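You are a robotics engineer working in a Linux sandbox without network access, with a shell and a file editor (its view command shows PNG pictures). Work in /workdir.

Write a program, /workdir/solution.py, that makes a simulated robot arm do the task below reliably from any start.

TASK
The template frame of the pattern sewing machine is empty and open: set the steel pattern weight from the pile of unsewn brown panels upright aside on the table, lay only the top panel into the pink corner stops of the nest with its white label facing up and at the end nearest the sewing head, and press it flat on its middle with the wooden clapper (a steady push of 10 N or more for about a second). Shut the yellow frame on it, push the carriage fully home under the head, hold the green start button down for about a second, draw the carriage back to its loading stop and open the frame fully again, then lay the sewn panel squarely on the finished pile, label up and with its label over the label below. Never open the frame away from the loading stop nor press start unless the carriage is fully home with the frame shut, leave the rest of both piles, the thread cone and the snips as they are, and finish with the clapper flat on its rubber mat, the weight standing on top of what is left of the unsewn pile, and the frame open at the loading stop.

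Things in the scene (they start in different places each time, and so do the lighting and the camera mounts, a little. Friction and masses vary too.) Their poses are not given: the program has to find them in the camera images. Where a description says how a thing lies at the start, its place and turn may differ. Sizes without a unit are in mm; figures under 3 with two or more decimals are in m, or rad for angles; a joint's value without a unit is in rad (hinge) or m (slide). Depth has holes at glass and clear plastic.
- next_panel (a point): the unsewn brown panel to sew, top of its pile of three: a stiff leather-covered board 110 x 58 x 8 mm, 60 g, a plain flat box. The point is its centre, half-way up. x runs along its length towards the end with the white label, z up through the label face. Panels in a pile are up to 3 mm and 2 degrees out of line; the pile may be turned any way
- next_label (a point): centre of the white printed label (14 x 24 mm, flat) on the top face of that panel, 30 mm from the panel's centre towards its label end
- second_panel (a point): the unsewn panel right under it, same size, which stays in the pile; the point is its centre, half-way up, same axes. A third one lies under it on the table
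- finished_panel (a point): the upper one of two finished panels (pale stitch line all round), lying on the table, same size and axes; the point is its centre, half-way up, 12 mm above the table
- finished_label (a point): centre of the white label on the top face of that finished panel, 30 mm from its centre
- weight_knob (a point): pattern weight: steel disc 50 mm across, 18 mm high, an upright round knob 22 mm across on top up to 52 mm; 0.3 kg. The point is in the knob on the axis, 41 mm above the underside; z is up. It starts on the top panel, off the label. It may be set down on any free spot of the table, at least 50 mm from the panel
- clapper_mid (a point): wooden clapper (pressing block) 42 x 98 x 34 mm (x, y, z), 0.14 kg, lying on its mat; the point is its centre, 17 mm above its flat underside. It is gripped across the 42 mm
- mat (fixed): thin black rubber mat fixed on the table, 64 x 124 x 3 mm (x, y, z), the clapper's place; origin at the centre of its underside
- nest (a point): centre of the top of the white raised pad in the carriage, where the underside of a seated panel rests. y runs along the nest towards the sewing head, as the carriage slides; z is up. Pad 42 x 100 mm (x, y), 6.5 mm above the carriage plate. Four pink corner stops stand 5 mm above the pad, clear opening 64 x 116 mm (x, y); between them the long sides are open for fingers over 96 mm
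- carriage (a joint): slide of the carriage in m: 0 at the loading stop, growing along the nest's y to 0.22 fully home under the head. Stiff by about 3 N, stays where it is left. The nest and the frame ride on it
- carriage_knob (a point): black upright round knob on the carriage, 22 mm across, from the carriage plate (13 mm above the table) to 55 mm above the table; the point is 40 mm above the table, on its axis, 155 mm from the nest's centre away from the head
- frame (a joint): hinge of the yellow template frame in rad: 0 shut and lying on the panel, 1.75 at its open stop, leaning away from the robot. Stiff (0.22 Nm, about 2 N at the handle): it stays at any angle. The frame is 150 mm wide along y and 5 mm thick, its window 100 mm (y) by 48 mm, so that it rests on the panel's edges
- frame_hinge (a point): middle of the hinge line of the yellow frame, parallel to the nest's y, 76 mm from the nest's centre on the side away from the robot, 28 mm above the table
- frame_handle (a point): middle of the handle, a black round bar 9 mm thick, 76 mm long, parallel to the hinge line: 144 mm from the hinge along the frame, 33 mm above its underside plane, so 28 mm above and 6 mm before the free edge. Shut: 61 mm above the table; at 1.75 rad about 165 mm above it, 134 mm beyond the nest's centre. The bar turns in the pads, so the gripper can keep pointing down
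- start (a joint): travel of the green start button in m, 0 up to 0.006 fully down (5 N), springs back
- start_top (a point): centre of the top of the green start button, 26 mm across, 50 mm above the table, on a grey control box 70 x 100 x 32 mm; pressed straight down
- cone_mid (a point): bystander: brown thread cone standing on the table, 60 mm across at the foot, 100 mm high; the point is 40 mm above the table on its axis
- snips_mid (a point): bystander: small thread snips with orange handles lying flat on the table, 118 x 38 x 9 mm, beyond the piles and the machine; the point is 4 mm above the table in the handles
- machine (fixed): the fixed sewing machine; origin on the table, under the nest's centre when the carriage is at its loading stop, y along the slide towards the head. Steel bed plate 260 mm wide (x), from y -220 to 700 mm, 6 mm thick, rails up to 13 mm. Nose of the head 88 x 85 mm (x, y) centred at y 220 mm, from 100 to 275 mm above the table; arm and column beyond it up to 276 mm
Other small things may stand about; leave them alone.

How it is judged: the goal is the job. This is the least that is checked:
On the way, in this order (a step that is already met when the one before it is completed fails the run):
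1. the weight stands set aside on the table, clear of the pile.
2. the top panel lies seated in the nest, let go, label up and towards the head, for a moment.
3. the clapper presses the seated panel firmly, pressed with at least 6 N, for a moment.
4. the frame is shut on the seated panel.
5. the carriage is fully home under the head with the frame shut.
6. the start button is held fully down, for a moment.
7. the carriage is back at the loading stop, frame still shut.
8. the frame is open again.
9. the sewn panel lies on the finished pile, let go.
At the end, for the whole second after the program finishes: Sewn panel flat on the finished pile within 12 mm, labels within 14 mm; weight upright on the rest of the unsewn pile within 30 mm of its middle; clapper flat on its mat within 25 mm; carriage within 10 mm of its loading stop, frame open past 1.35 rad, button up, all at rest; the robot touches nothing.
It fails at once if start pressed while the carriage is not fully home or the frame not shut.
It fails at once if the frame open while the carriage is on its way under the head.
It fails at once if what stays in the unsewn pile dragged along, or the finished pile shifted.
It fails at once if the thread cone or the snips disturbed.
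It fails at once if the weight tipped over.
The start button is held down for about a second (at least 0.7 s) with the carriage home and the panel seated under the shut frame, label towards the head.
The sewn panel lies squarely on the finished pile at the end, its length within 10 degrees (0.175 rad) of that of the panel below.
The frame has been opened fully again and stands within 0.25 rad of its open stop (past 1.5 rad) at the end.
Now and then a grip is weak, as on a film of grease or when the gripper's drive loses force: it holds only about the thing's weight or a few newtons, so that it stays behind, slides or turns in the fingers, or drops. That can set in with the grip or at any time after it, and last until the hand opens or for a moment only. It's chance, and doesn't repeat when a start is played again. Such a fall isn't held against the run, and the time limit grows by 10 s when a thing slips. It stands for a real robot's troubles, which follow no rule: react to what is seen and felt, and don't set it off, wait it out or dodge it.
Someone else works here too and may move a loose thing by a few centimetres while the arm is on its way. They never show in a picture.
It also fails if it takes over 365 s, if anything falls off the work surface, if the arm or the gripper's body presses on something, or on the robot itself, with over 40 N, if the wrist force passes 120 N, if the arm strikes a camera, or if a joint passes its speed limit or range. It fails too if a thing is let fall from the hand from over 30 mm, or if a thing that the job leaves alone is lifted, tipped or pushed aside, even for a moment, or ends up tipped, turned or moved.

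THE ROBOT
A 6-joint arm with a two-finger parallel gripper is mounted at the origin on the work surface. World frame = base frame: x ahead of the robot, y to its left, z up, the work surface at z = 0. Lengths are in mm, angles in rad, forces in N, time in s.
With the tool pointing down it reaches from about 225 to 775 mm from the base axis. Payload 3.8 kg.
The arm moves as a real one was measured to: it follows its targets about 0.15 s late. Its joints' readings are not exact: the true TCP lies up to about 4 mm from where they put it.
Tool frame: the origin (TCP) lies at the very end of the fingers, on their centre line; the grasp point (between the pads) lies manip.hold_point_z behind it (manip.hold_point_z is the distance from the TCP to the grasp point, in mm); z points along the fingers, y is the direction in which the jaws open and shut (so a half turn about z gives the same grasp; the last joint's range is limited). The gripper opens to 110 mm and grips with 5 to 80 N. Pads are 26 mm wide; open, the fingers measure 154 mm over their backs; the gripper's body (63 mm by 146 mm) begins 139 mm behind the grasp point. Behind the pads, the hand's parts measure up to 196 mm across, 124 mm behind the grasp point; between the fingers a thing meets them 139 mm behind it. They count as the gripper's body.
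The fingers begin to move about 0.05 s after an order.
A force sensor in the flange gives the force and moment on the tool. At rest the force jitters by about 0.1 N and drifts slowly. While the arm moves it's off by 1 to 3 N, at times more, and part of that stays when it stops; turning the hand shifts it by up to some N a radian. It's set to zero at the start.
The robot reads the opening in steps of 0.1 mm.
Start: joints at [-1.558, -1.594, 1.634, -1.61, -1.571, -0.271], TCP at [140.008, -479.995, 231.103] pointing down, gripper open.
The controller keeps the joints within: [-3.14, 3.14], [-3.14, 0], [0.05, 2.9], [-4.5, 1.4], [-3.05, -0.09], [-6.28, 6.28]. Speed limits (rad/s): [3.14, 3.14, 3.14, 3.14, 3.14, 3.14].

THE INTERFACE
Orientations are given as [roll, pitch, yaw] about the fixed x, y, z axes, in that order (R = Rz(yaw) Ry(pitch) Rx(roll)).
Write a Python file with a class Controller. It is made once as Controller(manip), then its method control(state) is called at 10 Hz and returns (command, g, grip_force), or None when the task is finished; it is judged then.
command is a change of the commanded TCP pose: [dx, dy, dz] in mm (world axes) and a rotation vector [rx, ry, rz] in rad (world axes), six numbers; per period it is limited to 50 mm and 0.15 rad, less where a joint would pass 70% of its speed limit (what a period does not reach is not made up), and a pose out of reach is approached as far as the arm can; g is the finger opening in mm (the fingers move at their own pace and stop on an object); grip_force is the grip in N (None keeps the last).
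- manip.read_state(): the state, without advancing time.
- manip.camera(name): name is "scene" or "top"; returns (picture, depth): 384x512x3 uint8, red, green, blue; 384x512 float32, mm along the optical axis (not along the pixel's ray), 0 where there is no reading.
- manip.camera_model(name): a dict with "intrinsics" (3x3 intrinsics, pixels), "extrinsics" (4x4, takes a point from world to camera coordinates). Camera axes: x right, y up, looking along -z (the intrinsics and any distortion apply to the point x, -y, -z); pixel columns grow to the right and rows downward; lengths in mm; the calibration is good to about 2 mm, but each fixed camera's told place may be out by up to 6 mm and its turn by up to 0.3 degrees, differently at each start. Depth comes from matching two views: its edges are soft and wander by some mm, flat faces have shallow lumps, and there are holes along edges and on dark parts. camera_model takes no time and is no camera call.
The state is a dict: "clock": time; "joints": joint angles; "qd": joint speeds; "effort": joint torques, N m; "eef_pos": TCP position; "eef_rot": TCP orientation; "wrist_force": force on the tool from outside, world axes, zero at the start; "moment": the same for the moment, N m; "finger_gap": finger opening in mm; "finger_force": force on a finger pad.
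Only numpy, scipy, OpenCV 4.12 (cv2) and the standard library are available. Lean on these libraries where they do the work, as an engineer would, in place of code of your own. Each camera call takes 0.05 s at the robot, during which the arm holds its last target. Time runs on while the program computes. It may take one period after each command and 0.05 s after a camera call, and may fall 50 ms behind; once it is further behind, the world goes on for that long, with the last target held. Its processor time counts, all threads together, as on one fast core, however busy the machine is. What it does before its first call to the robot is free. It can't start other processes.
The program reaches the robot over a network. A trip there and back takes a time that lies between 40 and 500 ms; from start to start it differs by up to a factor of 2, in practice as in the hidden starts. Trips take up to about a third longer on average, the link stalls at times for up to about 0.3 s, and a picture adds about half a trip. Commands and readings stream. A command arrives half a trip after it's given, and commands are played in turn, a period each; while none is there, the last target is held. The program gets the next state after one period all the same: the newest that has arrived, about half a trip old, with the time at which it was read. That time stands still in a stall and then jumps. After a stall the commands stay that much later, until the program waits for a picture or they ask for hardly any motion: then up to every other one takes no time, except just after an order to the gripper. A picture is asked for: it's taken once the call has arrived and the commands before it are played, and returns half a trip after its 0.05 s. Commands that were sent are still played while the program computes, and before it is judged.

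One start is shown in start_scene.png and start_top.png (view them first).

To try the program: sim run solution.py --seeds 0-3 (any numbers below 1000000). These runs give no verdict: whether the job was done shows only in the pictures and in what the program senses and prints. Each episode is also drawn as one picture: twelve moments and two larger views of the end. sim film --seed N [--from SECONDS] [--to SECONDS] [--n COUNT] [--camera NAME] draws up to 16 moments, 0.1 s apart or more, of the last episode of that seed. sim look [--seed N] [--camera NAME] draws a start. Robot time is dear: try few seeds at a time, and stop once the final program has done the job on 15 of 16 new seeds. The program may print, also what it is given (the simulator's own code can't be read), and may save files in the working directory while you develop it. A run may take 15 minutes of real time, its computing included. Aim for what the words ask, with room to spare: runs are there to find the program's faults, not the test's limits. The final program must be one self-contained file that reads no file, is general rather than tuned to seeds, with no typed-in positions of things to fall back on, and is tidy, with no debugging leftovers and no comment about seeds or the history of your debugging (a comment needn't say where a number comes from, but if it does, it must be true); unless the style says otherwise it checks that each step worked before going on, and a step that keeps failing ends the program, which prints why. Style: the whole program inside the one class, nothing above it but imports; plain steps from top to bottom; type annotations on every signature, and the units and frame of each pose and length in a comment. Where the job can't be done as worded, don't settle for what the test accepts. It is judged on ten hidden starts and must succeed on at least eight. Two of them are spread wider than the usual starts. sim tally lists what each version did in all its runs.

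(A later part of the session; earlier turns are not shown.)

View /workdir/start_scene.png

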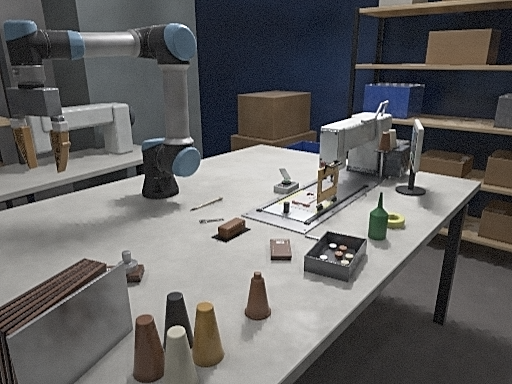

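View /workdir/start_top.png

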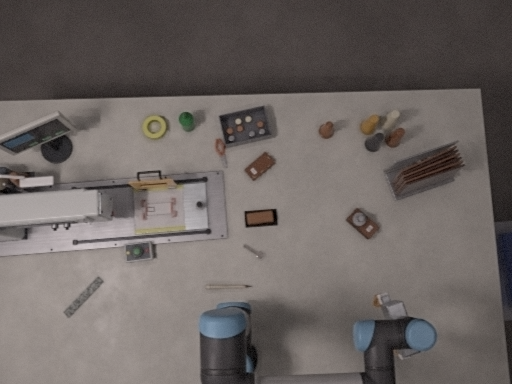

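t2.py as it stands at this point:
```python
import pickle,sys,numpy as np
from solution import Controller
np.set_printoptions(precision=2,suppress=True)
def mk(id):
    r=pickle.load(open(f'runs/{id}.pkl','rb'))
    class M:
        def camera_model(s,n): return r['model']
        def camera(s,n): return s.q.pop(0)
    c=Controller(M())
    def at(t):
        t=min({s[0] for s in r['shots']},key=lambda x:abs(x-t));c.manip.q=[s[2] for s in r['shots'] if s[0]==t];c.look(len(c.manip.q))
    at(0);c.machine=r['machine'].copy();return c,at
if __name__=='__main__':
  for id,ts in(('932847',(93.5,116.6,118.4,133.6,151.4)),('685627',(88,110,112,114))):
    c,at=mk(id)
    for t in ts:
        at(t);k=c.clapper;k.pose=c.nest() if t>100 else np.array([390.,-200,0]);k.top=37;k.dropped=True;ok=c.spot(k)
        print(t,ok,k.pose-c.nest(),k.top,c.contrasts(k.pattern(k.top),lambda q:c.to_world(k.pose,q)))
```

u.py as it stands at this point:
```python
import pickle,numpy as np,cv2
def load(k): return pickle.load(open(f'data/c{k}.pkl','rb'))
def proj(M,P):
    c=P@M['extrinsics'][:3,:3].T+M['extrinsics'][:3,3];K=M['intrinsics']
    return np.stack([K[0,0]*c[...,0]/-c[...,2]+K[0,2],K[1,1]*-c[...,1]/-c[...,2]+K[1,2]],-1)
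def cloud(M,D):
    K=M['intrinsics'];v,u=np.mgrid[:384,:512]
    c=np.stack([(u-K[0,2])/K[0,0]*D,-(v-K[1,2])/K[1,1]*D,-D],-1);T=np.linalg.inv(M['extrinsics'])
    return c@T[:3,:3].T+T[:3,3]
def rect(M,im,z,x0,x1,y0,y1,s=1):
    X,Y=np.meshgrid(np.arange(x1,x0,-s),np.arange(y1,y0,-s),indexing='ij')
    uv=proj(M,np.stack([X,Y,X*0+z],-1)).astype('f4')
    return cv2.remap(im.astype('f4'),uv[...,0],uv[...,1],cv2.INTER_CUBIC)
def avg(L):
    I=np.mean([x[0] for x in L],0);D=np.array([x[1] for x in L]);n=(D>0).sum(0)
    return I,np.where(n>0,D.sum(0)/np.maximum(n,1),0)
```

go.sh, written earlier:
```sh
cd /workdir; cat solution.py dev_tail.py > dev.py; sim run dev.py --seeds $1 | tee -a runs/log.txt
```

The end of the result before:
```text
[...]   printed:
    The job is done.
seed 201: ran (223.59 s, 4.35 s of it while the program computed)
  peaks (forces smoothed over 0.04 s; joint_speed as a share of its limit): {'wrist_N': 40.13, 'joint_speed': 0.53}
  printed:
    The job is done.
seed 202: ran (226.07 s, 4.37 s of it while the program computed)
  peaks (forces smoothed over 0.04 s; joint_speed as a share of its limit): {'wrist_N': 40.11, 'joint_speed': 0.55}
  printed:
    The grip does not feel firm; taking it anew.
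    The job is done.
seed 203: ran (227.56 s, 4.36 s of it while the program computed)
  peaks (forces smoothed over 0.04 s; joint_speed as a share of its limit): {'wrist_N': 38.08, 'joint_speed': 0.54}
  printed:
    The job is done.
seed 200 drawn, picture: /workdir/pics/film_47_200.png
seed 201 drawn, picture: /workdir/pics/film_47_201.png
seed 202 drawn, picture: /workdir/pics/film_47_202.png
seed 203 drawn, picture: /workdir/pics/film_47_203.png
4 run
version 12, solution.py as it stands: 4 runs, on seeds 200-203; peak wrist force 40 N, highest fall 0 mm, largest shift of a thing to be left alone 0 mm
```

```bash
cd /workdir; sim run solution.py --seeds 204-207 | tee -a runs/final.txt | grep -v drawn; sim tally | tail -1
```

```text
seed 204: ran (232.85 s, 4.38 s of it while the program computed)
  peaks (forces smoothed over 0.04 s; joint_speed as a share of its limit): {'wrist_N': 38.16, 'joint_speed': 0.43}
  printed:
    The job is done.
seed 205: ran (223.94 s, 4.28 s of it while the program computed)
  peaks (forces smoothed over 0.04 s; joint_speed as a share of its limit): {'wrist_N': 40.15, 'joint_speed': 0.52}
  printed:
    The job is done.
seed 206: ran (238.03 s, 4.42 s of it while the program computed)
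  peaks (forces smoothed over 0.04 s; joint_speed as a share of its limit): {'wrist_N': 37.03, 'joint_speed': 0.43}
  printed:
    The grip does not feel firm; taking it anew.
    The job is done.
seed 207: ran (258.32 s, 4.62 s of it while the program computed)
  peaks (forces smoothed over 0.04 s; joint_speed as a share of its limit): {'wrist_N': 45.98, 'joint_speed': 0.52}
  printed:
    Could not shut the frame: the fingers found nothing 9 mm wide
    Could not lay the panel on the finished pile: the panel slipped out of the fingers
    The job is done.
4 run
version 12, solution.py as it stands: 8 runs, on seeds 200-207; peak wrist force 46 N, highest fall 0 mm, largest shift of a thing to be left alone 0 mm
```

```bash
cd /workdir; sim film --seed 207 --from 126 --to 156 --n 16; ls -t pics | head -2
```

```text
picture: /workdir/pics/part_1_207.png
part_1_207.png
film_51_207.png
```

View /workdir/pics/part_1_207.png

```bash
cd /workdir; sim film --seed 207 --from 129 --to 138 --n 9 --camera top
```

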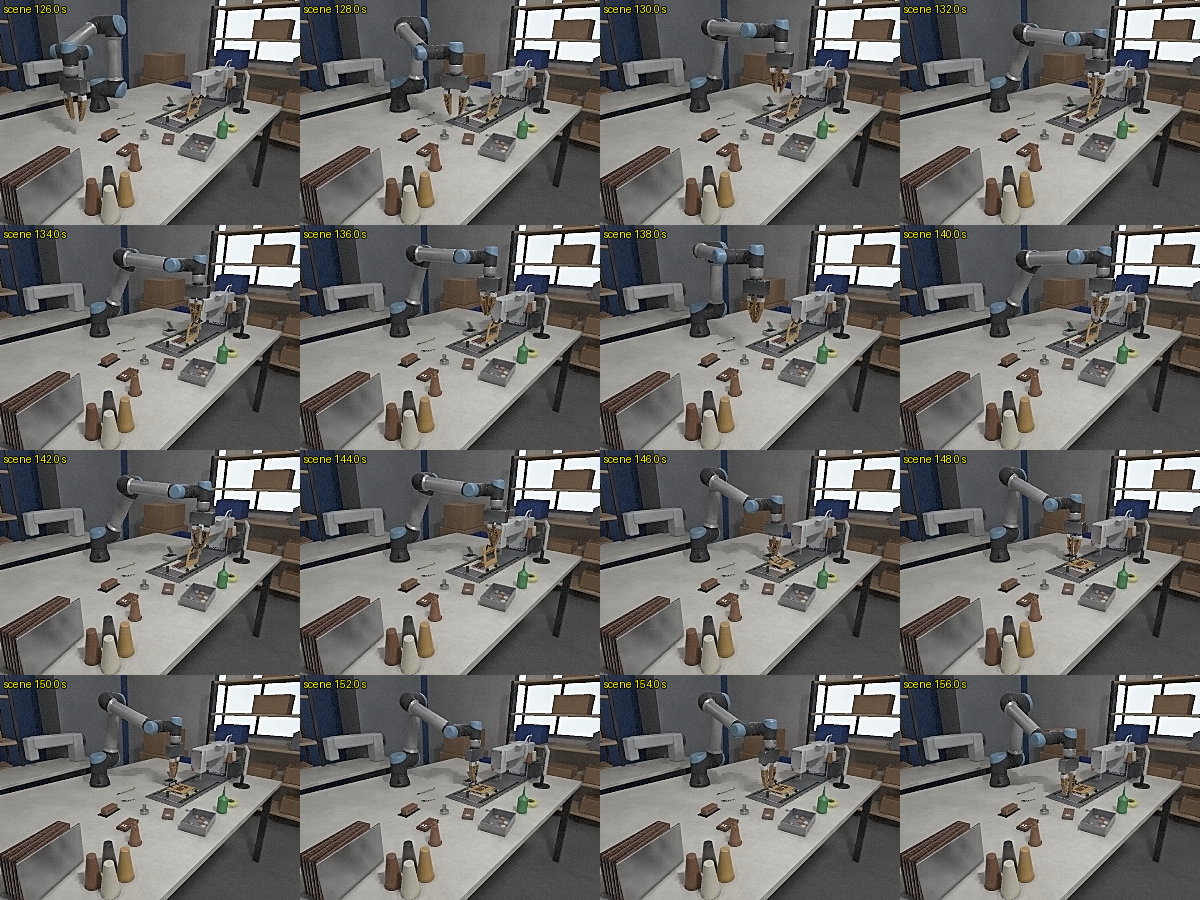

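```text
picture: /workdir/pics/part_2_207.png
```

```bash
cd /workdir; cat > stop_tail.py <<'E'


Dev = Controller
class Controller(Dev):
    def shut_frame(s):
        for _ in range(4): yield from s.look_at_frame()
        raise RuntimeError('enough')
E
cat solution.py dev_tail.py stop_tail.py > dev.py; sim run dev.py --seeds 207 | grep -E "id |frame|^seed"
```

```text
seed 207: ran (129.6 s, 4.42 s of it while the program computed)
    id 867573
       0.6   frame 1.46
      35.8   frame 1.74
     122.6 == shut the frame
     125.3   frame 1.73
     125.3   frame 1.74
     125.3   frame 1.76
     125.3   frame 1.45
seed 207 drawn, picture: /workdir/pics/film_52_207.png
```

```bash
cd /workdir; cat > t7.py <<'E'
import numpy as np,cv2,pickle
from t2 import mk
from u import rect
c,at=mk('867573');at(36);c.machine=c.find(c.machine_pattern(),c.machine,25,c.machine[2:])[0]
r=pickle.load(open('runs/867573.pkl','rb'));S=r['shots'][-2:];c.manip.q=[s[2] for s in S];c.look(2)
bar=c.patch(2,64,33,144);plate=np.vstack([c.patch(44,140,2,126),c.patch(36,140,2,30)])[::3];ac=c.machine_axis(0)
for a in (1.35,1.4,1.43,1.45,1.47,1.5,1.6,1.7,1.73,1.74,1.75,1.76):
    h=c.on_frame(a,bar);P=c.on_frame(a,plate);print(a,[round(float(c.sample('light',h+s*ac).mean()),2) for s in(-9,0,9)],c.sample('orange',P).mean().round(2),np.percentile(c.sample('height',h),[20,50,80]).round(),h[0,2].round(),np.median(c.sample('height',P)-P[:,2]).round())
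p=c.machine+[60,0,0];I=np.mean([s[2][0] for s in S],0)
cv2.imwrite('a.png',np.hstack([(rect(r['model'],I,20,p[0]-130,p[0]+130,p[1]-130,p[1]+130,.5)[...,::-1]*1.4).clip(0,255).astype('u1'),cv2.applyColorMap(rect(r['model'],c.channels['height'],20,p[0]-130,p[0]+130,p[1]-130,p[1]+130,.5).clip(0,255).astype('u1'),cv2.COLORMAP_TURBO)]))
E
python3 t7.py
```

View /workdir/a.png

```text
1.35 [0.67, 0.72, 0.61] 0.16 [26. 29. 33.] 176.0 -115.0
1.4 [0.63, 0.74, 0.48] 0.27 [55. 65. 79.] 176.0 -105.0
1.43 [0.86, 0.51, 0.67] 0.41 [108. 117. 123.] 175.0 -98.0
1.45 [0.85, 0.47, 0.91] 0.51 [131. 134. 138.] 175.0 -89.0
1.47 [0.65, 0.5, 1.06] 0.57 [147. 149. 151.] 175.0 -82.0
1.5 [0.49, 0.75, 1.11] 0.6 [143. 149. 154.] 174.0 -71.0
1.6 [1.07, 1.11, 1.16] 0.51 [-2.  4.  8.] 171.0 -48.0
1.7 [1.12, 0.99, 0.69] 0.68 [ 8. 15. 35.] 167.0 -12.0
1.73 [1.15, 0.37, 1.12] 0.71 [ 9. 16. 43.] 165.0 -5.0
1.74 [1.15, 0.28, 1.15] 0.71 [ 9. 17. 32.] 164.0 -3.0
1.75 [1.15, 0.3, 1.17] 0.7 [11. 15. 23.] 164.0 -2.0
1.76 [1.14, 0.43, 1.16] 0.69 [ 8. 14. 26.] 163.0 -0.0
```

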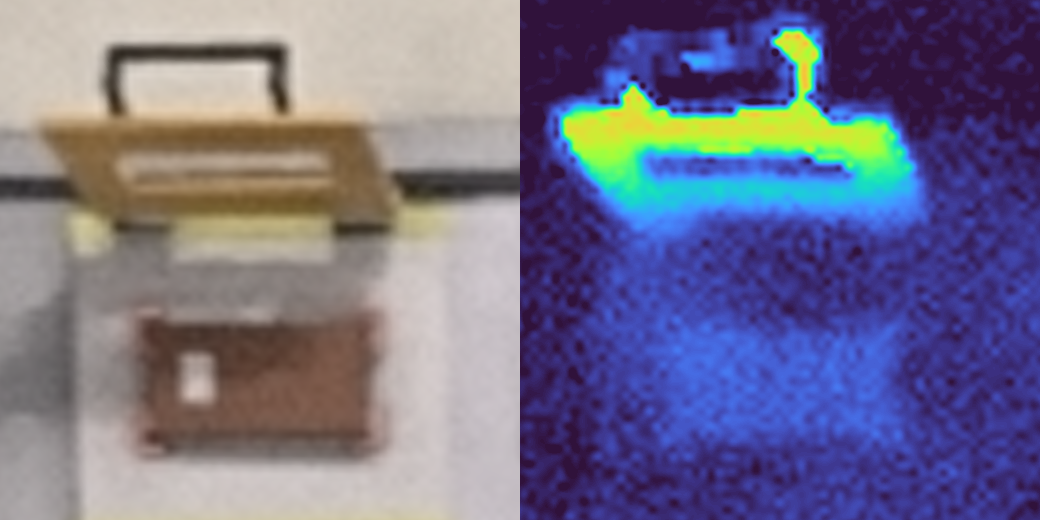

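```bash
cd /workdir && cat solution.py
```

```bash
cd /workdir && cat t2.py t3.py t4.py t5.py t7.py ed.py go.sh dev_tail.py; ls runs; sim tally
```

```text
from dataclasses import dataclass, field
from typing import Any, Callable, Generator, Optional

import cv2
import numpy as np
from scipy import ndimage, optimize
from scipy.spatial.transform import Rotation


class Controller:
    """Sews one panel on the pattern sewing machine; the steps are listed in `job`.

    Lengths are in mm, angles in rad, forces in N, times in s. The hand always points down.
    World frame: the robot's base frame as the arm reads it, with the table at z = 0.
    Machine frame: origin on the table under the nest at the loading stop, y towards the head,
    x away from the robot. A pose is [x, y, heading of the thing's x axis] in the world frame.
    The hand's yaw is the world heading of the pads' width; the jaws close across it.
    A z given to a move is the height of the fingertips (the TCP) in the world frame.
    """

    Steps = Generator[np.ndarray, None, Any]  # yields one [dx, dy, dz, dyaw] (mm, rad, world) a period

    KNOB_Y = -155.0  # mm, machine frame: the carriage knob at the loading stop
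    KNOB_GAP = 19.4  # mm, the finger opening read with the soft pads shut on the 22 mm knob
    KNOB_Z = 55.0  # mm, world: top of the carriage knob
    GIVE = 12.0  # mm: fingers shut further than this past a thing's width have lost it
    STROKE = 220.0  # mm, the carriage's travel
    NEST_Z = 19.5  # mm, world: top of the nest's pad
    BUTTON_Z = 50.0  # mm, world: top of the start button
    BUTTON_TRAVEL = 6.0  # mm
    MAT_Z = 3.0  # mm, world: top of the mat
    PILE_Z = 16.0  # mm, world: top of a pile of two panels
    HANDLE = (144.0, 0.0, 33.0)  # mm: along the frame, machine y, above the frame's underside
    OPEN = 1.735  # rad, the frame just short of its open stop
    GATE = (-80.0, -130.0, 0.0)  # mm, machine frame: the way to the nest, clear of the knob and the open frame
    TRAVEL_Z = 100.0  # mm, world: least height of the empty hand on its way
    HOP_Z = 90.0  # mm, world: the fingertips clear of the knob, the button and the shut frame
    OVER_FRAME_Z = 205.0  # mm, world: the fingertips clear of the frame at any angle
    REACH = 800.0  # mm from the base axis: how far out things are looked for
    ARM_STIFFNESS = 8.6  # N per mm that the hand is commanded into something rigid
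    PAD_STIFFNESS = 18.0  # N per mm that the hand is read to be inside something rigid
    SEEN = 0.3  # least contrast at which a pattern counts as found
    ATTEMPTS = 4  # at each step

    class Retry(Exception):
        """A step did not work; it may be tried again."""

    @dataclass
    class Thing:
        """A loose thing that the robot carries."""
        name: str
        pattern: Callable[[float], list]  # its look, given the height of its top (mm, world)
        height: float  # mm
        width: float  # mm between the jaws
        depth: float  # mm that the fingertips go below its top
        radius: float  # mm, of a circle around it
        period: float  # rad, the turn after which it looks the same; 0 if it is round
        pose: np.ndarray = field(default_factory=lambda: np.zeros(3))  # mm, rad, world: where it was last known to be
        top: float = 0.0  # mm, world
        dropped: bool = False

    def __init__(self, manip: Any) -> None:
        self.manip = manip
        model = manip.camera_model("top")
        camera = np.linalg.inv(model["extrinsics"])
        self.lens = np.asarray(model["intrinsics"])  # pixels
        self.camera_turn = camera[:3, :3]  # camera frame to world
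        self.camera_place = camera[:3, 3].copy()  # mm, world
        self.channels: dict[str, np.ndarray] = {}  # of the last picture
        self.first_channels: dict[str, np.ndarray] = {}
        self.ground: Optional[np.ndarray] = None  # mm, world: the point seen at each pixel, without the arm

        self.state: dict = {}
        self.z_error = 0.0  # mm by which the arm reads its TCP too high
        self.target = np.zeros(4)  # mm, rad, world: the commanded TCP and yaw
        self.opening = 110.0  # mm
        self.grip_force = 20.0  # N
        self.lag = 1.0  # s from an order until its effect is read
        self.grip_gap: Optional[tuple[float, float]] = None  # mm, the openings between which the present grip holds
        self.held: Optional[Controller.Thing] = None
        self.twist = 0.0  # rad, the hand's yaw minus the held thing's heading

        self.rest = np.zeros(3)  # mm, world: the TCP at the start, where the arm hides nothing
        self.machine = np.zeros(3)  # this and the next four: poses, mm and rad, world
        self.button = np.zeros(3)
        self.mat = np.zeros(3)
        self.unsewn = np.zeros(3)
        self.finished = np.zeros(3)
        self.weight = self.Thing("weight", self.weight_pattern, height=52, width=22, depth=22, radius=25, period=0)
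        self.panel = self.Thing("panel", self.panel_pattern, height=8, width=58, depth=5.5, radius=62, period=2 * np.pi)
        self.clapper = self.Thing("clapper", self.clapper_pattern, height=34, width=42, depth=20, radius=54, period=np.pi)
        self.travel: Optional[float] = None  # mm, the carriage's place on its slide; None if not known
        self.frame: Optional[float] = None  # rad, the frame's hinge angle; None if not known
        self.steps = self.job()

    def control(self, state: dict) -> Optional[tuple[np.ndarray, float, float]]:
        self.state = state
        try:
            change = next(self.steps)
        except StopIteration:
            print("The job is done.")
            return None
        except (RuntimeError, self.Retry) as error:
            print(f"Stopped: {error}")
            return None
        return np.r_[change[:3], 0.0, 0.0, change[3]], self.opening, self.grip_force

    # ------------------------------------------------------------------ the job

    def job(self) -> Steps:
        self.target = np.r_[self.state["eef_pos"], self.state["eef_rot"][2]]
        self.rest = self.target[:3].copy()
        yield from self.time_link()
        yield from self.attempt("draw the carriage to its loading stop", self.feel_knob)
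        yield from self.attempt("make room over the nest", self.clear_nest)
        yield from self.attempt("feel for the nest", self.feel_nest)
        yield from self.attempt("find the things", self.survey)
        yield from self.attempt("set the weight aside", self.set_weight_aside)
        yield from self.attempt("lay the panel into the nest", self.load_panel)
        yield from self.attempt("press the panel", self.press_panel)
        yield from self.attempt("put the clapper back", self.return_clapper)
        yield from self.attempt("shut the frame", self.shut_frame)
        yield from self.attempt("push the carriage home", lambda: self.slide_carriage(self.STROKE))
        yield from self.attempt("press start", self.press_start)
        yield from self.attempt("draw the carriage back", lambda: self.slide_carriage(0.0))
        yield from self.attempt("open the frame", self.open_frame)
        yield from self.attempt("lay the panel on the finished pile", self.unload_panel)
        yield from self.attempt("put the weight back", self.return_weight)
        yield from self.attempt("check the finished work", self.review)

    def attempt(self, name: str, step: Callable[[], Steps]) -> Steps:
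        """Do a step; if it does not work, free the hand and try again."""
        for _ in range(self.ATTEMPTS):
            try:
                return (yield from step())
            except self.Retry as error:
                reason = str(error)
            print(f"Could not {name}: {reason}")
            yield from self.recover()
        raise RuntimeError(f"could not {name} in {self.ATTEMPTS} attempts; in the last, {reason}")

    def recover(self) -> Steps:
        """Put down what is still in the hand, let go and rise clear."""
        self.grip_gap = None
        yield from self.settle()
        if self.held is not None:
            self.held.dropped = True
            lowest = self.held.height - self.held.depth  # mm, world: the fingertips with the thing on the table
            yield from self.move(z=self.position()[2] + 4)
            yield from self.feel([0, 0, -1], self.target[2] - lowest, speed=8, threshold=3)
        else:
            yield from self.move(z=self.position()[2] + 3)  # the fingertips may rest on what slipped out
            yield from self.wait(0.2)
        yield from self.release()
        yield from self.move(z=max(self.target[2], self.TRAVEL_Z if self.frame is not None else self.OVER_FRAME_Z))

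    def time_link(self) -> Steps:
        """Measure how late an order shows in the readings, by shutting the fingers a little."""
        yield from self.wait(0.3)
        start, gap = self.state["clock"], self.state["finger_gap"]
        self.opening = 76.0
        while abs(self.state["finger_gap"] - gap) < 2 and self.state["clock"] < start + 1:
            yield from self.tick(self.target)
        self.lag = self.state["clock"] - start + 0.1

    def feel_knob(self) -> Steps:
        """Find the machine in a picture, draw its carriage to the stop, and fix its place by feeling the knob."""
        yield from self.look_from_rest()
        headings = np.arange(-0.6, 0.61, 0.04)  # rad, world
        self.machine = self.require("machine", self.machine_pattern(), np.zeros(2), self.REACH, headings)
        self.frame = self.frame_angle()
        forward = self.machine_axis(1)

        # The hand stands off towards the stop, so that shutting it cannot push the carriage towards the head.
        self.opening = 76.0
        yield from self.travel_to(self.on_machine(0, self.KNOB_Y - 12), self.nearest_yaw(self.machine[2]))
        yield from self.lower_around(self.KNOB_Z, 20)
        zero = yield from self.tare()
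        yield from self.shut(0.0, 20)
        stop = yield from self.feel(-forward, 80, speed=9, threshold=10, zero=zero)
        if stop is None or not self.KNOB_GAP - 4 < self.state["finger_gap"] < 72:
            raise self.Retry("the stop was not felt")
        knob = stop + forward * max(self.state["finger_gap"] - self.KNOB_GAP, 0) / 2  # mm, world
        self.opening = 64.0
        yield from self.move(knob, speed=60)
        yield from self.settle()
        yield from self.move(yaw=self.nearest_yaw(self.machine[2] + np.pi / 2))
        knob = yield from self.centre_on(22)
        self.machine[:2] = (knob - self.KNOB_Y * forward)[:2]
        self.travel = 0.0

    def clear_nest(self) -> Steps:
        """Lay the frame back to its open stop if it stands so upright that the hand would meet it over the nest."""
        if self.frame is None:
            yield from self.look_at_frame()
        if self.frame < 1.68:
            yield from self.swing_frame(self.OPEN)
            self.frame = self.OPEN

    def feel_nest(self) -> Steps:
        """Feel the nest's pad for its height and its middle; with the knob, that gives the machine's heading."""
        knob = self.on_machine(0, self.KNOB_Y)  # mm, world
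        self.opening = 0.0
        yield from self.travel_to(self.machine, self.nearest_yaw(self.machine[2] + np.pi / 2))
        error = (yield from self.touch(self.NEST_Z + 7, 14)) - self.NEST_Z  # mm
        self.z_error += error
        self.target[2] -= error
        yield from self.move(z=self.NEST_Z + 5)
        yield from self.open_to(60)
        yield from self.lower_around(self.NEST_Z, 4.5)
        middle = yield from self.centre_on(42)
        if np.linalg.norm(middle[:2] - self.machine[:2]) > 5:
            raise self.Retry("the pad is not where the knob puts it")
        self.machine = np.r_[middle[:2], np.arctan2(knob[0] - middle[0], middle[1] - knob[1])]

    def centre_on(self, width: float) -> Steps:
        """Shut the jaws, along the machine's x, on a fixed part of a width (mm); returns its middle (mm, world)."""
        across = self.machine_axis(0)
        zero = yield from self.tare()
        yield from self.shut(width - 20, 20)
        for _ in range(6):
            push, gap = (self.force() - zero) @ across, self.state["finger_gap"]
            if abs(push) < 5 and width - 7 < gap < width:
                middle = self.position() + push / self.PAD_STIFFNESS * across
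                yield from self.release()
                return middle
            error = push / self.ARM_STIFFNESS + np.sign(push) * max(gap - width + 1, 0) / 2  # mm, machine x
            yield from self.move(self.target[:3] + error * across, speed=30)
            yield from self.wait(self.lag + 0.1)
            yield from self.settle()
        raise self.Retry("the jaws did not centre")

    def survey(self) -> Steps:
        """Line the camera up with the machine as it was felt, and find everything else."""
        yield from self.look_from_rest()
        seen = self.require("machine", self.machine_pattern(), self.machine, 25, self.machine[2:])
        self.camera_place = self.to_world(self.machine, [*self.to_local(seen, self.camera_place), self.camera_place[2]])
        self.camera_turn = Rotation.from_rotvec([0, 0, self.machine[2] - seen[2]]).as_matrix() @ self.camera_turn
        self.frame = self.frame_angle()
        yield from self.clear_nest()

        self.clapper.top = self.MAT_Z + self.clapper.height
        self.panel.top = self.PILE_Z + self.panel.height
        self.weight.top = self.panel.top + self.weight.height
        base = np.zeros(2)  # mm, world
        self.button = self.require("start button", self.button_pattern(), self.machine, 400, self.turns(0))
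        self.clapper.pose = self.require("clapper", self.clapper_pattern(self.clapper.top) + self.mat_pattern(),
                                         base, self.REACH, self.turns(np.pi), least=0.2)
        self.mat = self.require("mat", self.mat_pattern(), self.clapper.pose, 50, self.turns(np.pi))
        piles: list[np.ndarray] = []  # poses, mm and rad, world
        for _ in range(2):
            piles.append(self.require("pile", self.pile_pattern(), base, self.REACH, self.turns(2 * np.pi),
                                      avoid=(self.mat, self.machine, *piles)))
        weights = [self.find(self.weight_pattern(self.weight.top), pile, 50, self.turns(0)) for pile in piles]
        unsewn = int(weights[1][1] > weights[0][1])
        if weights[unsewn][1] < self.SEEN:
            raise self.Retry("the weight is on neither pile")
        self.unsewn, self.finished = piles[unsewn], piles[1 - unsewn]
        self.weight.pose, self.panel.pose = weights[unsewn][0], self.unsewn

    def set_weight_aside(self) -> Steps:
        yield from self.locate(self.weight)
        if not self.weight_is_aside():
            spot = self.free_spot()
            yield from self.pick(self.weight)
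            yield from self.carry(spot, 0)
            yield from self.put_down(0)
            yield from self.locate(self.weight)
        if not self.weight_is_aside():
            raise self.Retry("the weight does not stand on the table clear of the pile")

    def weight_is_aside(self) -> bool:
< truncated lines 273-801 >
...he fingers gently towards an opening (mm) with a force (N), until they stand still."""
        self.grip_force = force
        while self.opening > opening:
            self.opening = max(self.opening - 7, opening)
            yield from self.tick(self.target)
        played = self.state["clock"] + self.lag
        while self.state["clock"] < played + 2:
            gap = self.state["finger_gap"]
            yield from self.wait(0.05)
            firm = self.state["finger_force"] > 0.9 * force
            if abs(self.state["finger_gap"] - gap) < 0.15 and (firm or self.state["clock"] > played + 0.2):
                return

    def grip(self, width: float, force: float) -> Steps:
        """Grip something of a width (mm) with a force (N), anew if it feels weak; from here on a slip is noticed."""
        least = max(width - self.GIVE, 2)  # mm
        for _ in range(3):
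            yield from self.shut(max(width - 20, 0), force)
            gap = self.state["finger_gap"]
            if gap < least:
                raise self.Retry(f"the fingers found nothing {width:.0f} mm wide")
            if gap < width + 2.5 and self.state["finger_force"] > force / 2:
                self.grip_gap = (least, width + 5)
                return
            print("The grip does not feel firm; taking it anew.")
            yield from self.release()
        raise self.Retry("the fingers get no firm grip")

    def release(self, extra: float = 16.0) -> Steps:
        """Let go, opening the fingers by extra (mm)."""
        self.grip_gap, self.held = None, None
        yield from self.open_to(min(self.state["finger_gap"] + extra, 105))

    # ------------------------------------------------------------------ seeing

    def look(self, count: int = 2) -> None:
        """Average some top pictures into the channels that the patterns are matched in."""
        shots = [self.manip.camera("top") for _ in range(count)]
        picture = np.mean([shot[0] for shot in shots], axis=0)
        depths = np.array([shot[1] for shot in shots])
        readings = (depths > 0).sum(axis=0)
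        depth = depths.sum(axis=0) / np.maximum(readings, 1)
        nearest = ndimage.distance_transform_edt(readings == 0, return_distances=False, return_indices=True)
        depth = depth[tuple(nearest)]
        rows, columns = np.indices(depth.shape)
        pixels = np.dstack([columns, rows, np.ones_like(rows)])
        rays = pixels @ np.linalg.inv(self.lens).T * [1, -1, -1] * depth[..., None]  # mm, camera frame
        if self.ground is None:
            self.level_camera(rays.reshape(-1, 3))
        cloud = rays @ self.camera_turn.T + self.camera_place  # mm, world
        height = cloud[..., 2]
        table = np.median(picture[np.abs(height) < 8], axis=0)
        red, green, blue = np.moveaxis(picture / table, 2, 0)
        near_tall = ndimage.binary_dilation(height > 80, iterations=8)
        channels = {
            "light": np.minimum((red + green + blue) / 3, 1.3),
            "brown": np.clip(red - green, 0, 0.16) * (height < 80),
            "orange": np.clip(np.minimum((green - blue) / 0.25, (red - green) / 0.12), 0, 1),
            "yellow": np.clip(green - blue, 0, 0.4),
            "green": np.clip(green - np.maximum(red, blue), 0, 0.3) * ~near_tall,
            "height": height,
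        }
        self.channels = {name: image.astype(np.float32) for name, image in channels.items()}
        arm_above = 110  # mm, world
        if self.ground is None:
            self.ground, self.first_channels, arm_above = np.zeros_like(cloud), self.channels, 200
        in_view = ~ndimage.binary_dilation(height > arm_above, iterations=4)
        self.ground[in_view] = cloud[in_view]

    def level_camera(self, rays: np.ndarray) -> None:
        """Correct the camera's tilt and height so that the table lies at z = 0. rays: mm, camera frame."""
        points = rays[::5] @ self.camera_turn.T + self.camera_place  # mm, world
        terms = np.c_[points[:, :2], np.ones(len(points))]
        plane = np.zeros(3)
        for band in (25, 12, 8, 6, 6):  # mm
            on_table = np.abs(terms @ plane - points[:, 2]) < band
            plane = np.linalg.lstsq(terms[on_table], points[on_table, 2], rcond=None)[0]
        self.camera_turn = Rotation.from_rotvec([-plane[1], plane[0], 0]).as_matrix() @ self.camera_turn
        self.camera_place[2] -= plane @ [*self.camera_place[:2], 1]

    def sample(self, channel: str, points: np.ndarray, channels: Optional[dict] = None) -> np.ndarray:
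        """A channel's values, in the last picture or another, where the camera sees these points (mm, world)."""
        seen = (points - self.camera_place) @ self.camera_turn * [1, -1, -1] @ self.lens.T
        pixels = np.atleast_2d(seen[..., 0] / seen[..., 2]), np.atleast_2d(seen[..., 1] / seen[..., 2])
        values = cv2.remap((channels or self.channels)[channel], *np.float32(pixels), cv2.INTER_CUBIC,
                           borderMode=cv2.BORDER_REPLICATE)
        return values.reshape(points.shape[:-1])

    @staticmethod
    def to_world(pose: np.ndarray, points: Any) -> np.ndarray:
        """Points (mm) in the frame of a pose, as points in the world."""
        cos, sin = np.cos(pose[2]), np.sin(pose[2])
        return np.asarray(points, float) @ [[cos, sin, 0], [-sin, cos, 0], [0, 0, 1]] + [pose[0], pose[1], 0]

    @staticmethod
    def to_local(pose: np.ndarray, points: np.ndarray) -> np.ndarray:
        """The x and y of world points (mm) in the frame of a pose."""
        cos, sin = np.cos(pose[2]), np.sin(pose[2])
        return (points[..., :2] - pose[:2]) @ [[cos, -sin], [sin, cos]]

    @staticmethod
    def patch(size_x: float, size_y: float, z: float, x: float = 0, y: float = 0, rim: float = np.inf) -> np.ndarray:
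        """Points 2 mm apart on a level rectangle centred at x, y, or on its rim only (mm, the thing's frame)."""
        u, v = np.meshgrid(np.arange(1, size_x, 2) - size_x / 2, np.arange(1, size_y, 2) - size_y / 2)
        keep = (np.abs(u) > size_x / 2 - rim) | (np.abs(v) > size_y / 2 - rim)
        return np.c_[u[keep] + x, v[keep] + y, np.full(keep.sum(), z)]

    def ring(self, inner: float, outer: float, z: float, y: float = 0) -> np.ndarray:
        """Points on a level ring between two radii, centred at 0, y (mm, the thing's frame)."""
        points = self.patch(2 * outer, 2 * outer, z)
        radius = np.hypot(points[:, 0], points[:, 1])
        return points[(radius >= inner) & (radius <= outer)] + [0, y, 0]

    # A pattern is a list of contrasts: (channel, points on a part, points around it, usual difference).
    # The points are in mm: x and y in the thing's own frame, z above the table.

    def panel_pattern(self, top: float) -> list:
        """A panel, x towards its label, outlined by colour so that shadows do not count; top: its upper face, mm."""
        return [("brown", self.patch(110, 58, top - 3, rim=10), self.patch(130, 78, top - 3, rim=10), 0.07),
                ("light", self.patch(14, 24, top, x=30), self.patch(26, 36, top, x=30, rim=6), 0.35)]

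    def pile_pattern(self) -> list:
        """Either pile at the start: a panel whose label end, free of the weight, is brown and raised."""
        top = self.PILE_Z + 4  # mm, between the heights of the two piles
        around = self.patch(142, 90, top, rim=8)
        return self.panel_pattern(top) + [("brown", self.patch(44, 54, top, x=31, rim=8), around, 0.09),
                                          ("height", self.patch(100, 48, top), around, 12)]

    def clapper_pattern(self, top: float) -> list:
        """The clapper, x along its length; top: height of its upper face, mm."""
        return [("brown", self.patch(98, 42, top - 3), self.patch(138, 82, top - 3, rim=14), 0.08),
                ("height", self.patch(98, 42, top - 3, rim=8), self.patch(114, 58, top - 3, rim=8), 18)]

    def mat_pattern(self) -> list:
        """The mat, x along its length."""
        return [("light", self.patch(124, 64, 3, rim=4), self.patch(132, 72, 3, rim=4), -0.4)]

    def weight_pattern(self, top: float) -> list:
        """The weight; top: height of the top of its knob, mm."""
        return [("height", self.ring(0, 10, top), self.ring(16, 24, top - 34), 25),
                ("height", self.ring(0, 24, top - 28), self.ring(28, 36, top - 34), 25)]

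    def button_pattern(self) -> list:
        """The start button."""
        return [("green", self.ring(0, 13, 50), self.ring(14, 22, 50), 0.1),
                ("height", self.ring(0, 13, 50), self.ring(64, 70, 50), 40)]

    def machine_pattern(self) -> list:
        """The carriage (origin at the nest) and the rails it runs on, which give its direction."""
        def rails(shift: float) -> np.ndarray:
            return np.vstack([self.patch(10, 460, 12, shift - 100, 75), self.patch(10, 60, 12, 100 - shift, -125)])

        def corners(size: float, rim: float) -> np.ndarray:
            return np.vstack([self.patch(size + 10, size, 24, x, y, rim) for x in (-26, 26) for y in (-56, 56)])

        return [("light", rails(0), np.vstack([rails(-10), rails(10)]), -0.35),
                ("yellow", self.patch(16, 186, 14, -80), self.patch(32, 202, 14, -80, rim=6), 0.15),
                ("brown", corners(16, np.inf), corners(32, 6), 0.04),
                ("light", self.ring(0, 11, 50, self.KNOB_Y), self.ring(14, 22, 50, self.KNOB_Y), -0.4)]

    def contrasts(self, pattern: list, place: Callable[[np.ndarray], np.ndarray]) -> np.ndarray:
        """How well each contrast shows (1 as usual) when `place` takes the pattern's points to the world."""
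        return np.array([(self.sample(channel, place(part)).mean() - self.sample(channel, place(around)).mean()) / usual
                         for channel, part, around, usual in pattern])

    def find(self, pattern: list, centre: np.ndarray, radius: float, turns: np.ndarray,
             avoid: tuple = ()) -> tuple[np.ndarray, float]:
        """Best pose of a pattern within radius (mm) of centre (mm, world), and its weakest contrast.

        turns: headings to try, rad. avoid: poses of other things that it must not be taken for.
        """
        cell = 3.0  # mm
        half = int(max(np.hypot(*term[2][:, :2].T).max() for term in pattern) / cell) + 2
        steps = np.arange(-int(radius / cell) - half, int(radius / cell) + half + 1) * cell
        grid = np.dstack(np.meshgrid(centre[0] + steps, centre[1] + steps, indexing="ij"))  # mm, world
        views = [self.sample(channel, np.dstack([grid, np.full(grid.shape[:2], part[0, 2])])) / usual
                 for channel, part, _, usual in pattern]
        spots = grid[half:-half, half:-half]
        allowed = np.linalg.norm(spots - centre[:2], axis=2) <= radius
        for other in avoid:
            allowed &= np.linalg.norm(spots - other[:2], axis=2) > 68
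        edges = (np.arange(-half, half + 2) - 0.5) * cell
        best, pose = -np.inf, np.zeros(3)
        for turn in turns:
            responses = []
            for view, (_, part, around, _) in zip(views, pattern):
                masks = [np.histogram2d(*self.to_world([0, 0, turn], points)[:, :2].T, edges)[0] / len(points)
                         for points in (part, around)]
                responses.append(cv2.matchTemplate(view, np.float32(masks[0] - masks[1]), cv2.TM_CCORR))
            score = np.where(allowed, np.min(responses, axis=0) + np.minimum(responses, 1).mean(axis=0), -np.inf)
            if score.max() > best:
                best, pose = score.max(), np.r_[spots[np.unravel_index(score.argmax(), score.shape)], turn]

        def shown(trial: np.ndarray) -> np.ndarray:
            return self.contrasts(pattern, lambda points: self.to_world(trial, points))

        simplex = np.vstack([pose, pose + np.diag([2, 2, 0.04])])
        pose = optimize.minimize(lambda trial: -shown(trial).sum(), pose, method="Nelder-Mead",
                                 options={"initial_simplex": simplex, "maxfev": 90}).x
        return pose, float(shown(pose).min())

    def require(self, name: str, pattern: list, centre: np.ndarray, radius: float, turns: np.ndarray,
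                avoid: tuple = (), least: float = SEEN) -> np.ndarray:
        """The pose that `find` gives, if every contrast shows at least this well."""
        pose, contrast = self.find(pattern, centre, radius, turns, avoid)
        if contrast < least:
            raise self.Retry(f"the {name} is not to be seen")
        return pose

    @staticmethod
    def turns(period: float) -> np.ndarray:
        """The headings (rad) to try for a thing that looks the same after a period (rad; 0 if round)."""
        return np.arange(0, max(period, 0.1), 0.13)

    def on_frame(self, angle: float, points: Any) -> np.ndarray:
        """World points (mm) at a hinge angle (rad) for [along the frame, machine y, above its underside] (mm)."""
        along, y, above = np.moveaxis(np.asarray(points, float), -1, 0)
        cos, sin = np.cos(angle), np.sin(angle)
        return self.to_world(self.machine, np.stack([76 - along * cos + above * sin, y,
                                                     28 + along * sin + above * cos], axis=-1))

    def frame_angle(self) -> float:
        """The hinge angle (rad) at which the yellow plate and the black handle best match the picture."""
        bar = self.patch(2, 64, 33, 144)  # these three: mm, in the frame's own axes
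        plate = np.vstack([self.patch(44, 140, 2, 126), self.patch(36, 140, 2, 30)])[::3]
        edge = self.patch(2, 140, 2, 150)
        across = self.machine_axis(0)
        angles = np.arange(0, 1.8, 0.01)
        scores = []
        for angle in angles:
            handle = self.on_frame(angle, bar)
            beside = min(self.sample("light", handle + side * across).mean() for side in (-9, 9))
            dark = np.tanh((beside - self.sample("light", handle).mean()) / 0.4)
            raised = min(np.median(self.sample("height", handle)) / handle[0, 2], 0.6)  # tells it from a rail
            on_plate = self.sample("orange", self.on_frame(angle, plate)).mean()
            past_edge = self.sample("orange", self.on_frame(min(angle, 1.4), edge) - 16 * across).mean()
            scores.append(dark + 2 * (raised + on_plate - past_edge))
        return float(angles[np.argmax(scores)])

    def carriage_travel(self) -> float:
        """How far along its slide (mm) the picture shows the carriage, judged by its knob."""
        knob = [("light", self.ring(0, 11, 50), self.ring(14, 22, 50), -0.4),
                ("height", self.ring(0, 11, 50), self.ring(18, 26, 50), 28)]
        travels = np.arange(-4, self.STROKE + 5)
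        scores = [self.contrasts(knob, lambda points: points + self.on_machine(0, self.KNOB_Y + travel))
                  for travel in travels]
        best = int(np.argmax(np.sum(scores, axis=1)))
        if scores[best].min() < self.SEEN:
            raise self.Retry("the carriage knob is not to be seen")
        return float(travels[best])
```

```text
import pickle,sys,numpy as np
from solution import Controller
np.set_printoptions(precision=2,suppress=True)
def mk(id):
    r=pickle.load(open(f'runs/{id}.pkl','rb'))
    class M:
        def camera_model(s,n): return r['model']
        def camera(s,n): return s.q.pop(0)
    c=Controller(M())
    def at(t):
        t=min({s[0] for s in r['shots']},key=lambda x:abs(x-t));c.manip.q=[s[2] for s in r['shots'] if s[0]==t];c.look(len(c.manip.q))
    at(0);c.machine=r['machine'].copy();return c,at
if __name__=='__main__':
  for id,ts in(('932847',(93.5,116.6,118.4,133.6,151.4)),('685627',(88,110,112,114))):
    c,at=mk(id)
    for t in ts:
        at(t);k=c.clapper;k.pose=c.nest() if t>100 else np.array([390.,-200,0]);k.top=37;k.dropped=True;ok=c.spot(k)
        print(t,ok,k.pose-c.nest(),k.top,c.contrasts(k.pattern(k.top),lambda q:c.to_world(k.pose,q)))
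import numpy as np,pickle,glob
from t2 import mk,Controller
def run(id,ts):
    c,at=mk(id);at(0);m0=c.machine.copy();out=[]
    ts=ts or [36]
    at(min(ts) if id=='510617' else 36);c.machine=c.find(c.machine_pattern(),m0,25,m0[2:])[0]
    for t in ts: at(t);out.append((t,round(c.frame_angle(),2)))
    print(id,out)
run('710890',[36,133,189,197]);run('538834',[36,165]);run('510617',[31,141,165,186])
from u import load
o=[]
for k in range(18):
    d=load(k)
    class M:
        i=0
        def camera_model(s,n): return d['top_model']
        def camera(s,n): s.i+=1;return d[n][s.i%4]
    c=Controller(M());c.look(3);c.machine=c.find(c.machine_pattern(),np.array([500.,230]),200,np.arange(-.2,.21,.04))[0];o.append(round(c.frame_angle(),2))
print(o);print([1.65,1.63,1.57,1.63,1.62,1.45,1.55,1.63,1.56,1.52,1.63,1.69,1.64,1.48,1.68,1.49,1.66,1.46])
import numpy as np,cv2,pickle
from t2 import mk
from u import rect
c,at=mk('598979');at(34);c.machine=c.find(c.machine_pattern(),c.machine,25,c.machine[2:])[0]
bar=c.patch(2,64,33,144);plate=np.vstack([c.patch(44,140,2,126),c.patch(36,140,2,30)])[::3];ac=c.machine_axis(0)
for a in (1.3,1.34,1.4,1.5,1.6,1.7,1.73,1.74,1.75):
    h=c.on_frame(a,bar);print(a,[round(float(c.sample('light',h+s*ac).mean()),2) for s in(-9,0,9)],c.sample('orange',c.on_frame(a,plate)).mean().round(2),np.percentile(c.sample('height',h),[20,50,80]).round(),h[0,2].round(),np.median(c.sample('height',c.on_frame(a,plate))-c.on_frame(a,plate)[:,2]).round())
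o=[]
for id,t,p in(('598979',34,c.machine+[60,0,0]),('679438',189,(533,-448)),('679438',212,(533,-448)),('679438',226,(533,-448))):
    r=pickle.load(open(f'runs/{id}.pkl','rb'));S=r['shots'];t=min({s[0] for s in S},key=lambda x:abs(x-t));I=np.mean([s[2][0] for s in S if s[0]==t],0);w=130 if id[0]=='5' else 90
    o.append((rect(r['model'],I,20,p[0]-w,p[0]+w,p[1]-w,p[1]+w,w/220)[:440,:440,::-1]*1.4).clip(0,255).astype('u1'))
cv2.imwrite('a.png',np.hstack(o))
import numpy as np,pickle,glob,types
from t2 import mk
np.set_printoptions(precision=1,suppress=True,linewidth=220)
def V(kind):
    def pat(s,top):
        wide=("brown", s.patch(106,54,top,rim=10), s.patch(134,82,top,rim=8),0.08)
        lum=("light", s.patch(110,58,top-4,rim=4), s.patch(118,66,top-4,rim=4),-0.16)
        lab=("light", s.patch(14,24,top,x=30), s.patch(26,36,top,x=30,rim=6),0.35)
        t6=("brown", s.patch(110,58,top-3,rim=6), s.patch(122,70,top-3,rim=6),0.04)
        t10=("brown", s.patch(110,58,top-3,rim=10), s.patch(130,78,top-3,rim=10),0.055)
        return {0:[wide,lum,lab],1:[t6,lab],2:[t10,lab],3:[t10,lab,lum[:3]+(-.6,)]}[kind]
    return pat
E={k:{'nest':[],'fin':[],'rep':[]} for k in range(4)};C={k:[] for k in range(4)}
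for p in sorted(glob.glob('runs/*.pkl')):
    id=p[5:11]
    try: r=pickle.load(open(p,'rb'))
    except Exception: continue
    if id in('510617','892876','699629'): continue
    c,at=mk(id);T=r['ticks'];ts=sorted({s[0] for s in r['shots']});name=lambda t:[x for x in T if x[1]['clock']>=t][0][0]
    at(ts[1]);seen=c.find(c.machine_pattern(),c.machine,25,c.machine[2:])[0];dy=seen[2]-c.machine[2];c.machine=seen
    fr=[round(c.frame_angle(),2)];piles=[]
    for _ in range(2): piles.append(c.find(V(0)(c,20),np.array([520.,-300]),330,c.turns(2*np.pi),tuple(piles))[0])
    rep={k:[[],[]] for k in range(4)};first=True
    for t in ts[1:]:
        at(t);n=name(t)
        if 'frame' in n: fr.append(round(c.frame_angle(),2))
        for k in range(4):
            if n=='shut the frame' and first: q,_=c.find(V(k)(c,27.5),seen,15,c.nest()[2:]);E[k]['nest'].append([*c.to_local(seen,q),np.degrees(q[2]-c.nest()[2])])
            for i,pl in enumerate(piles):
                if t<48 or (60<t<175 and 0) : pass
                if t<170 and c.sample('height',c.to_world(pl,c.patch(140,90,20))).max()<38 and (t>90):
                    pt=V(k)(c,16);q,m=c.find(pt,pl,12,pl[2:]);rep[k][i].append([*c.to_local(pl,q),np.degrees(q[2]-pl[2])]);C[k].append(c.contrasts(pt,lambda x:c.to_world(q,x))[:2 if k else 3])
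        if n=='shut the frame': first=False
    for k in range(4):
        for x in rep[k]:
            if len(x)>1:E[k]['rep'].append(np.ptp(x,axis=0))
    print(id,fr)
    if id=='679438':
        for t in(189,212,226):
            at(t);print(t,[c.find(V(k)(c,16 if t<200 else 24),np.array([533,-448.]),20,np.array([.88]))[0]*[1,1,57.3] for k in range(4)])
for k in range(4):
    n=np.array(E[k]['nest']);print(k,'nest mean',n.mean(0),'std',n.std(0),'rep mean/max',np.mean(E[k]['rep'],0),np.max(E[k]['rep'],0),'contrast min/med x10',10*np.min(C[k],0),10*np.median(C[k],0))
import numpy as np,cv2,pickle
from t2 import mk
from u import rect
c,at=mk('867573');at(36);c.machine=c.find(c.machine_pattern(),c.machine,25,c.machine[2:])[0]
r=pickle.load(open('runs/867573.pkl','rb'));S=r['shots'][-2:];c.manip.q=[s[2] for s in S];c.look(2)
bar=c.patch(2,64,33,144);plate=np.vstack([c.patch(44,140,2,126),c.patch(36,140,2,30)])[::3];ac=c.machine_axis(0)
for a in (1.35,1.4,1.43,1.45,1.47,1.5,1.6,1.7,1.73,1.74,1.75,1.76):
    h=c.on_frame(a,bar);P=c.on_frame(a,plate);print(a,[round(float(c.sample('light',h+s*ac).mean()),2) for s in(-9,0,9)],c.sample('orange',P).mean().round(2),np.percentile(c.sample('height',h),[20,50,80]).round(),h[0,2].round(),np.median(c.sample('height',P)-P[:,2]).round())
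p=c.machine+[60,0,0];I=np.mean([s[2][0] for s in S],0)
cv2.imwrite('a.png',np.hstack([(rect(r['model'],I,20,p[0]-130,p[0]+130,p[1]-130,p[1]+130,.5)[...,::-1]*1.4).clip(0,255).astype('u1'),cv2.applyColorMap(rect(r['model'],c.channels['height'],20,p[0]-130,p[0]+130,p[1]-130,p[1]+130,.5).clip(0,255).astype('u1'),cv2.COLORMAP_TURBO)]))
class F:
    def __init__(s,p='solution.py'): s.p=p;s.s=open(p).read()
    def r(s,a,b,n=1):
        assert s.s.count(a)>=1,a
        assert n==0 or s.s.count(a)==n,(s.s.count(a),a)
        s.s=s.s.replace(a,b)
    def fn(s,name,new):
        import re
        a=s.s.index(f'    def {name}(');m=re.search(r'\n\n    (def |@|# )',s.s[a:]);b=a+m.start()+1 if m else len(s.s)
        s.s=s.s[:a]+new.lstrip('\n')+s.s[b:]
    def w(s): open(s.p,'w').write(s.s)
cd /workdir; cat solution.py dev_tail.py > dev.py; sim run dev.py --seeds $1 | tee -a runs/log.txt


import pickle, sys, os, time
Base = Controller
class Controller(Base):
    def __init__(s, manip):
        s.rec={'ticks':[],'shots':[],'model':manip.camera_model('top')}
        s.id='%06d'%(abs(s.rec['model']['extrinsics'][0,3])*1e4%1e6)
        class P:
            camera_model=staticmethod(manip.camera_model)
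            read_state=staticmethod(manip.read_state)
            def camera(_,n):
                r=manip.camera(n); s.rec['shots'].append((s.state['clock'],n,(r[0],r[1].astype('f2')))); return r
        super().__init__(P()); print('id',s.id); np.set_printoptions(precision=2,suppress=True,linewidth=200); s.name=''; s.weak=False
    def L(s,*a): print('%6.1f'%s.state['clock'],*a)
    def control(s,st):
        try: r=super().control(st)
        except Exception:
            import traceback; print(traceback.format_exc()); r=None
        s.rec['ticks'].append((s.name,st,s.target.copy(),np.array([0,0,s.z_error]),s.opening))
        w=s.grip_gap is not None and st['finger_force']<s.grip_force/2
        if w!=s.weak: s.L('  weakforce',w,st['finger_force'],st['finger_gap']); s.weak=w
        if r is None:
            s.rec['machine']=getattr(s,'machine',None)
            pk={}
            for n,t,*_ in s.rec['ticks']: pk[n]=max(pk.get(n,0),round(float(np.linalg.norm(t['wrist_force']))))
            s.L('peaks',list(pk.values()))
            try: pickle.dump(s.rec,open(f'runs/{s.id}.pkl','wb'))
            except OSError: pass
        return r
    def attempt(s,name,step):
        s.name=name; s.cp=s.camera_place.copy(); s.L('==',name); yield from super().attempt(name,step)
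        if name.startswith('find'): s.L('  camshift',s.camera_place-s.cp,'z',round(s.z_error,2),'lag',round(s.lag,2),'machine',s.machine,'piles',s.unsewn,s.finished,'mat',s.mat)
    def spot(s,t):
        p=t.pose.copy(); r=super().spot(t); d=np.linalg.norm((t.pose-p)[:2])
        s.L('  spot',t.name,r,t.pose,'d',(t.pose-p)[:2],'top %.1f'%t.top,s.contrasts(t.pattern(t.top),lambda q:s.to_world(t.pose,q)),'MOVED' if d>8 else ''); return r
    def require(s,name,pat,c,*a,**k):
        p=super().require(name,pat,c,*a,**k)
        if s.name[:4] not in('find','draw') or name=='machine' and len(c)==3: s.L('  req',name,'d',(p-c)*[1,1,57.3],s.contrasts(pat,lambda q:s.to_world(p,q)))
        return p
    def feel(s,d,*a,**k):
        r=yield from super().feel(d,*a,**k)
        if r is not None: s.L('  felt',np.r_[s.to_local(s.machine,r),r[2]],'F',s.force())
        return r
    def touch(s,*a,**k):
        r=yield from super().touch(*a,**k); s.L('  touch %.1f'%r); return r
    def release(s,*a,**k):
        if s.grip_gap is None: s.L('  release (no grip)',s.state['finger_gap'],s.state['finger_force'])
        yield from super().release(*a,**k)
    def grip(s,w,f):
        z=s.force(); yield from super().grip(w,f); s.L('  grip',w,'%.1f %.1f'%(s.state['finger_gap'],s.state['finger_force']),'dF',s.force()-z)
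    def frame_angle(s):
        r=super().frame_angle(); s.L('  frame',r); return r
    def centre_on(s,w):
        p=s.target[:3].copy(); r=yield from super().centre_on(w); s.L('  centred',w,r-p); return r
510617.pkl
538834.pkl
598979.pkl
679438.pkl
685627.pkl
694963.pkl
699629.pkl
710890.pkl
736038.pkl
866211.pkl
867573.pkl
892876.pkl
932847.pkl
951824.pkl
final.txt
inj.txt
log.txt
versions 1-1: 8 runs
version 2, cap.py: 12 runs, on seeds 8-19; peak wrist force 0 N, highest fall 0 mm, largest shift of a thing to be left alone 0 mm
version 3, exp.py: 1 runs, on seeds 1; peak wrist force 22 N, highest fall 0 mm, largest shift of a thing to be left alone 0 mm
version 4, dev.py: 1 runs, on seeds 1; peak wrist force 0 N, highest fall 0 mm, largest shift of a thing to be left alone 0 mm
version 5, dev.py: 1 runs, on seeds 1; peak wrist force 38 N, highest fall 0 mm, largest shift of a thing to be left alone 0 mm
version 6, dev.py: 2 runs, on seeds 2-3; peak wrist force 47 N, highest fall 0 mm, largest shift of a thing to be left alone 0 mm
version 7, dev.py: 4 runs, on seeds 4-7; peak wrist force 47 N, highest fall 0 mm, largest shift of a thing to be left alone 6 mm
version 8, dev.py: 4 runs, on seeds 20-23; peak wrist force 44 N, highest fall 0 mm, largest shift of a thing to be left alone 0 mm
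version 9, inj.py: 4 runs, on seeds 20-23; peak wrist force 45 N, highest fall 50 mm, largest shift of a thing to be left alone 24 mm
version 10, solution.py: 4 runs, on seeds 100-103; peak wrist force 46 N, highest fall 0 mm, largest shift of a thing to be left alone 0 mm
version 11, dev.py: 2 runs, on seeds 102-103; peak wrist force 37 N, highest fall 1 mm, largest shift of a thing to be left alone 0 mm
version 12, solution.py as it stands: 8 runs, on seeds 200-207; peak wrist force 46 N, highest fall 0 mm, largest shift of a thing to be left alone 0 mm
version 13, dev.py: 1 runs, on seeds 207; peak wrist force 46 N, highest fall 0 mm, largest shift of a thing to be left alone 0 mm
```

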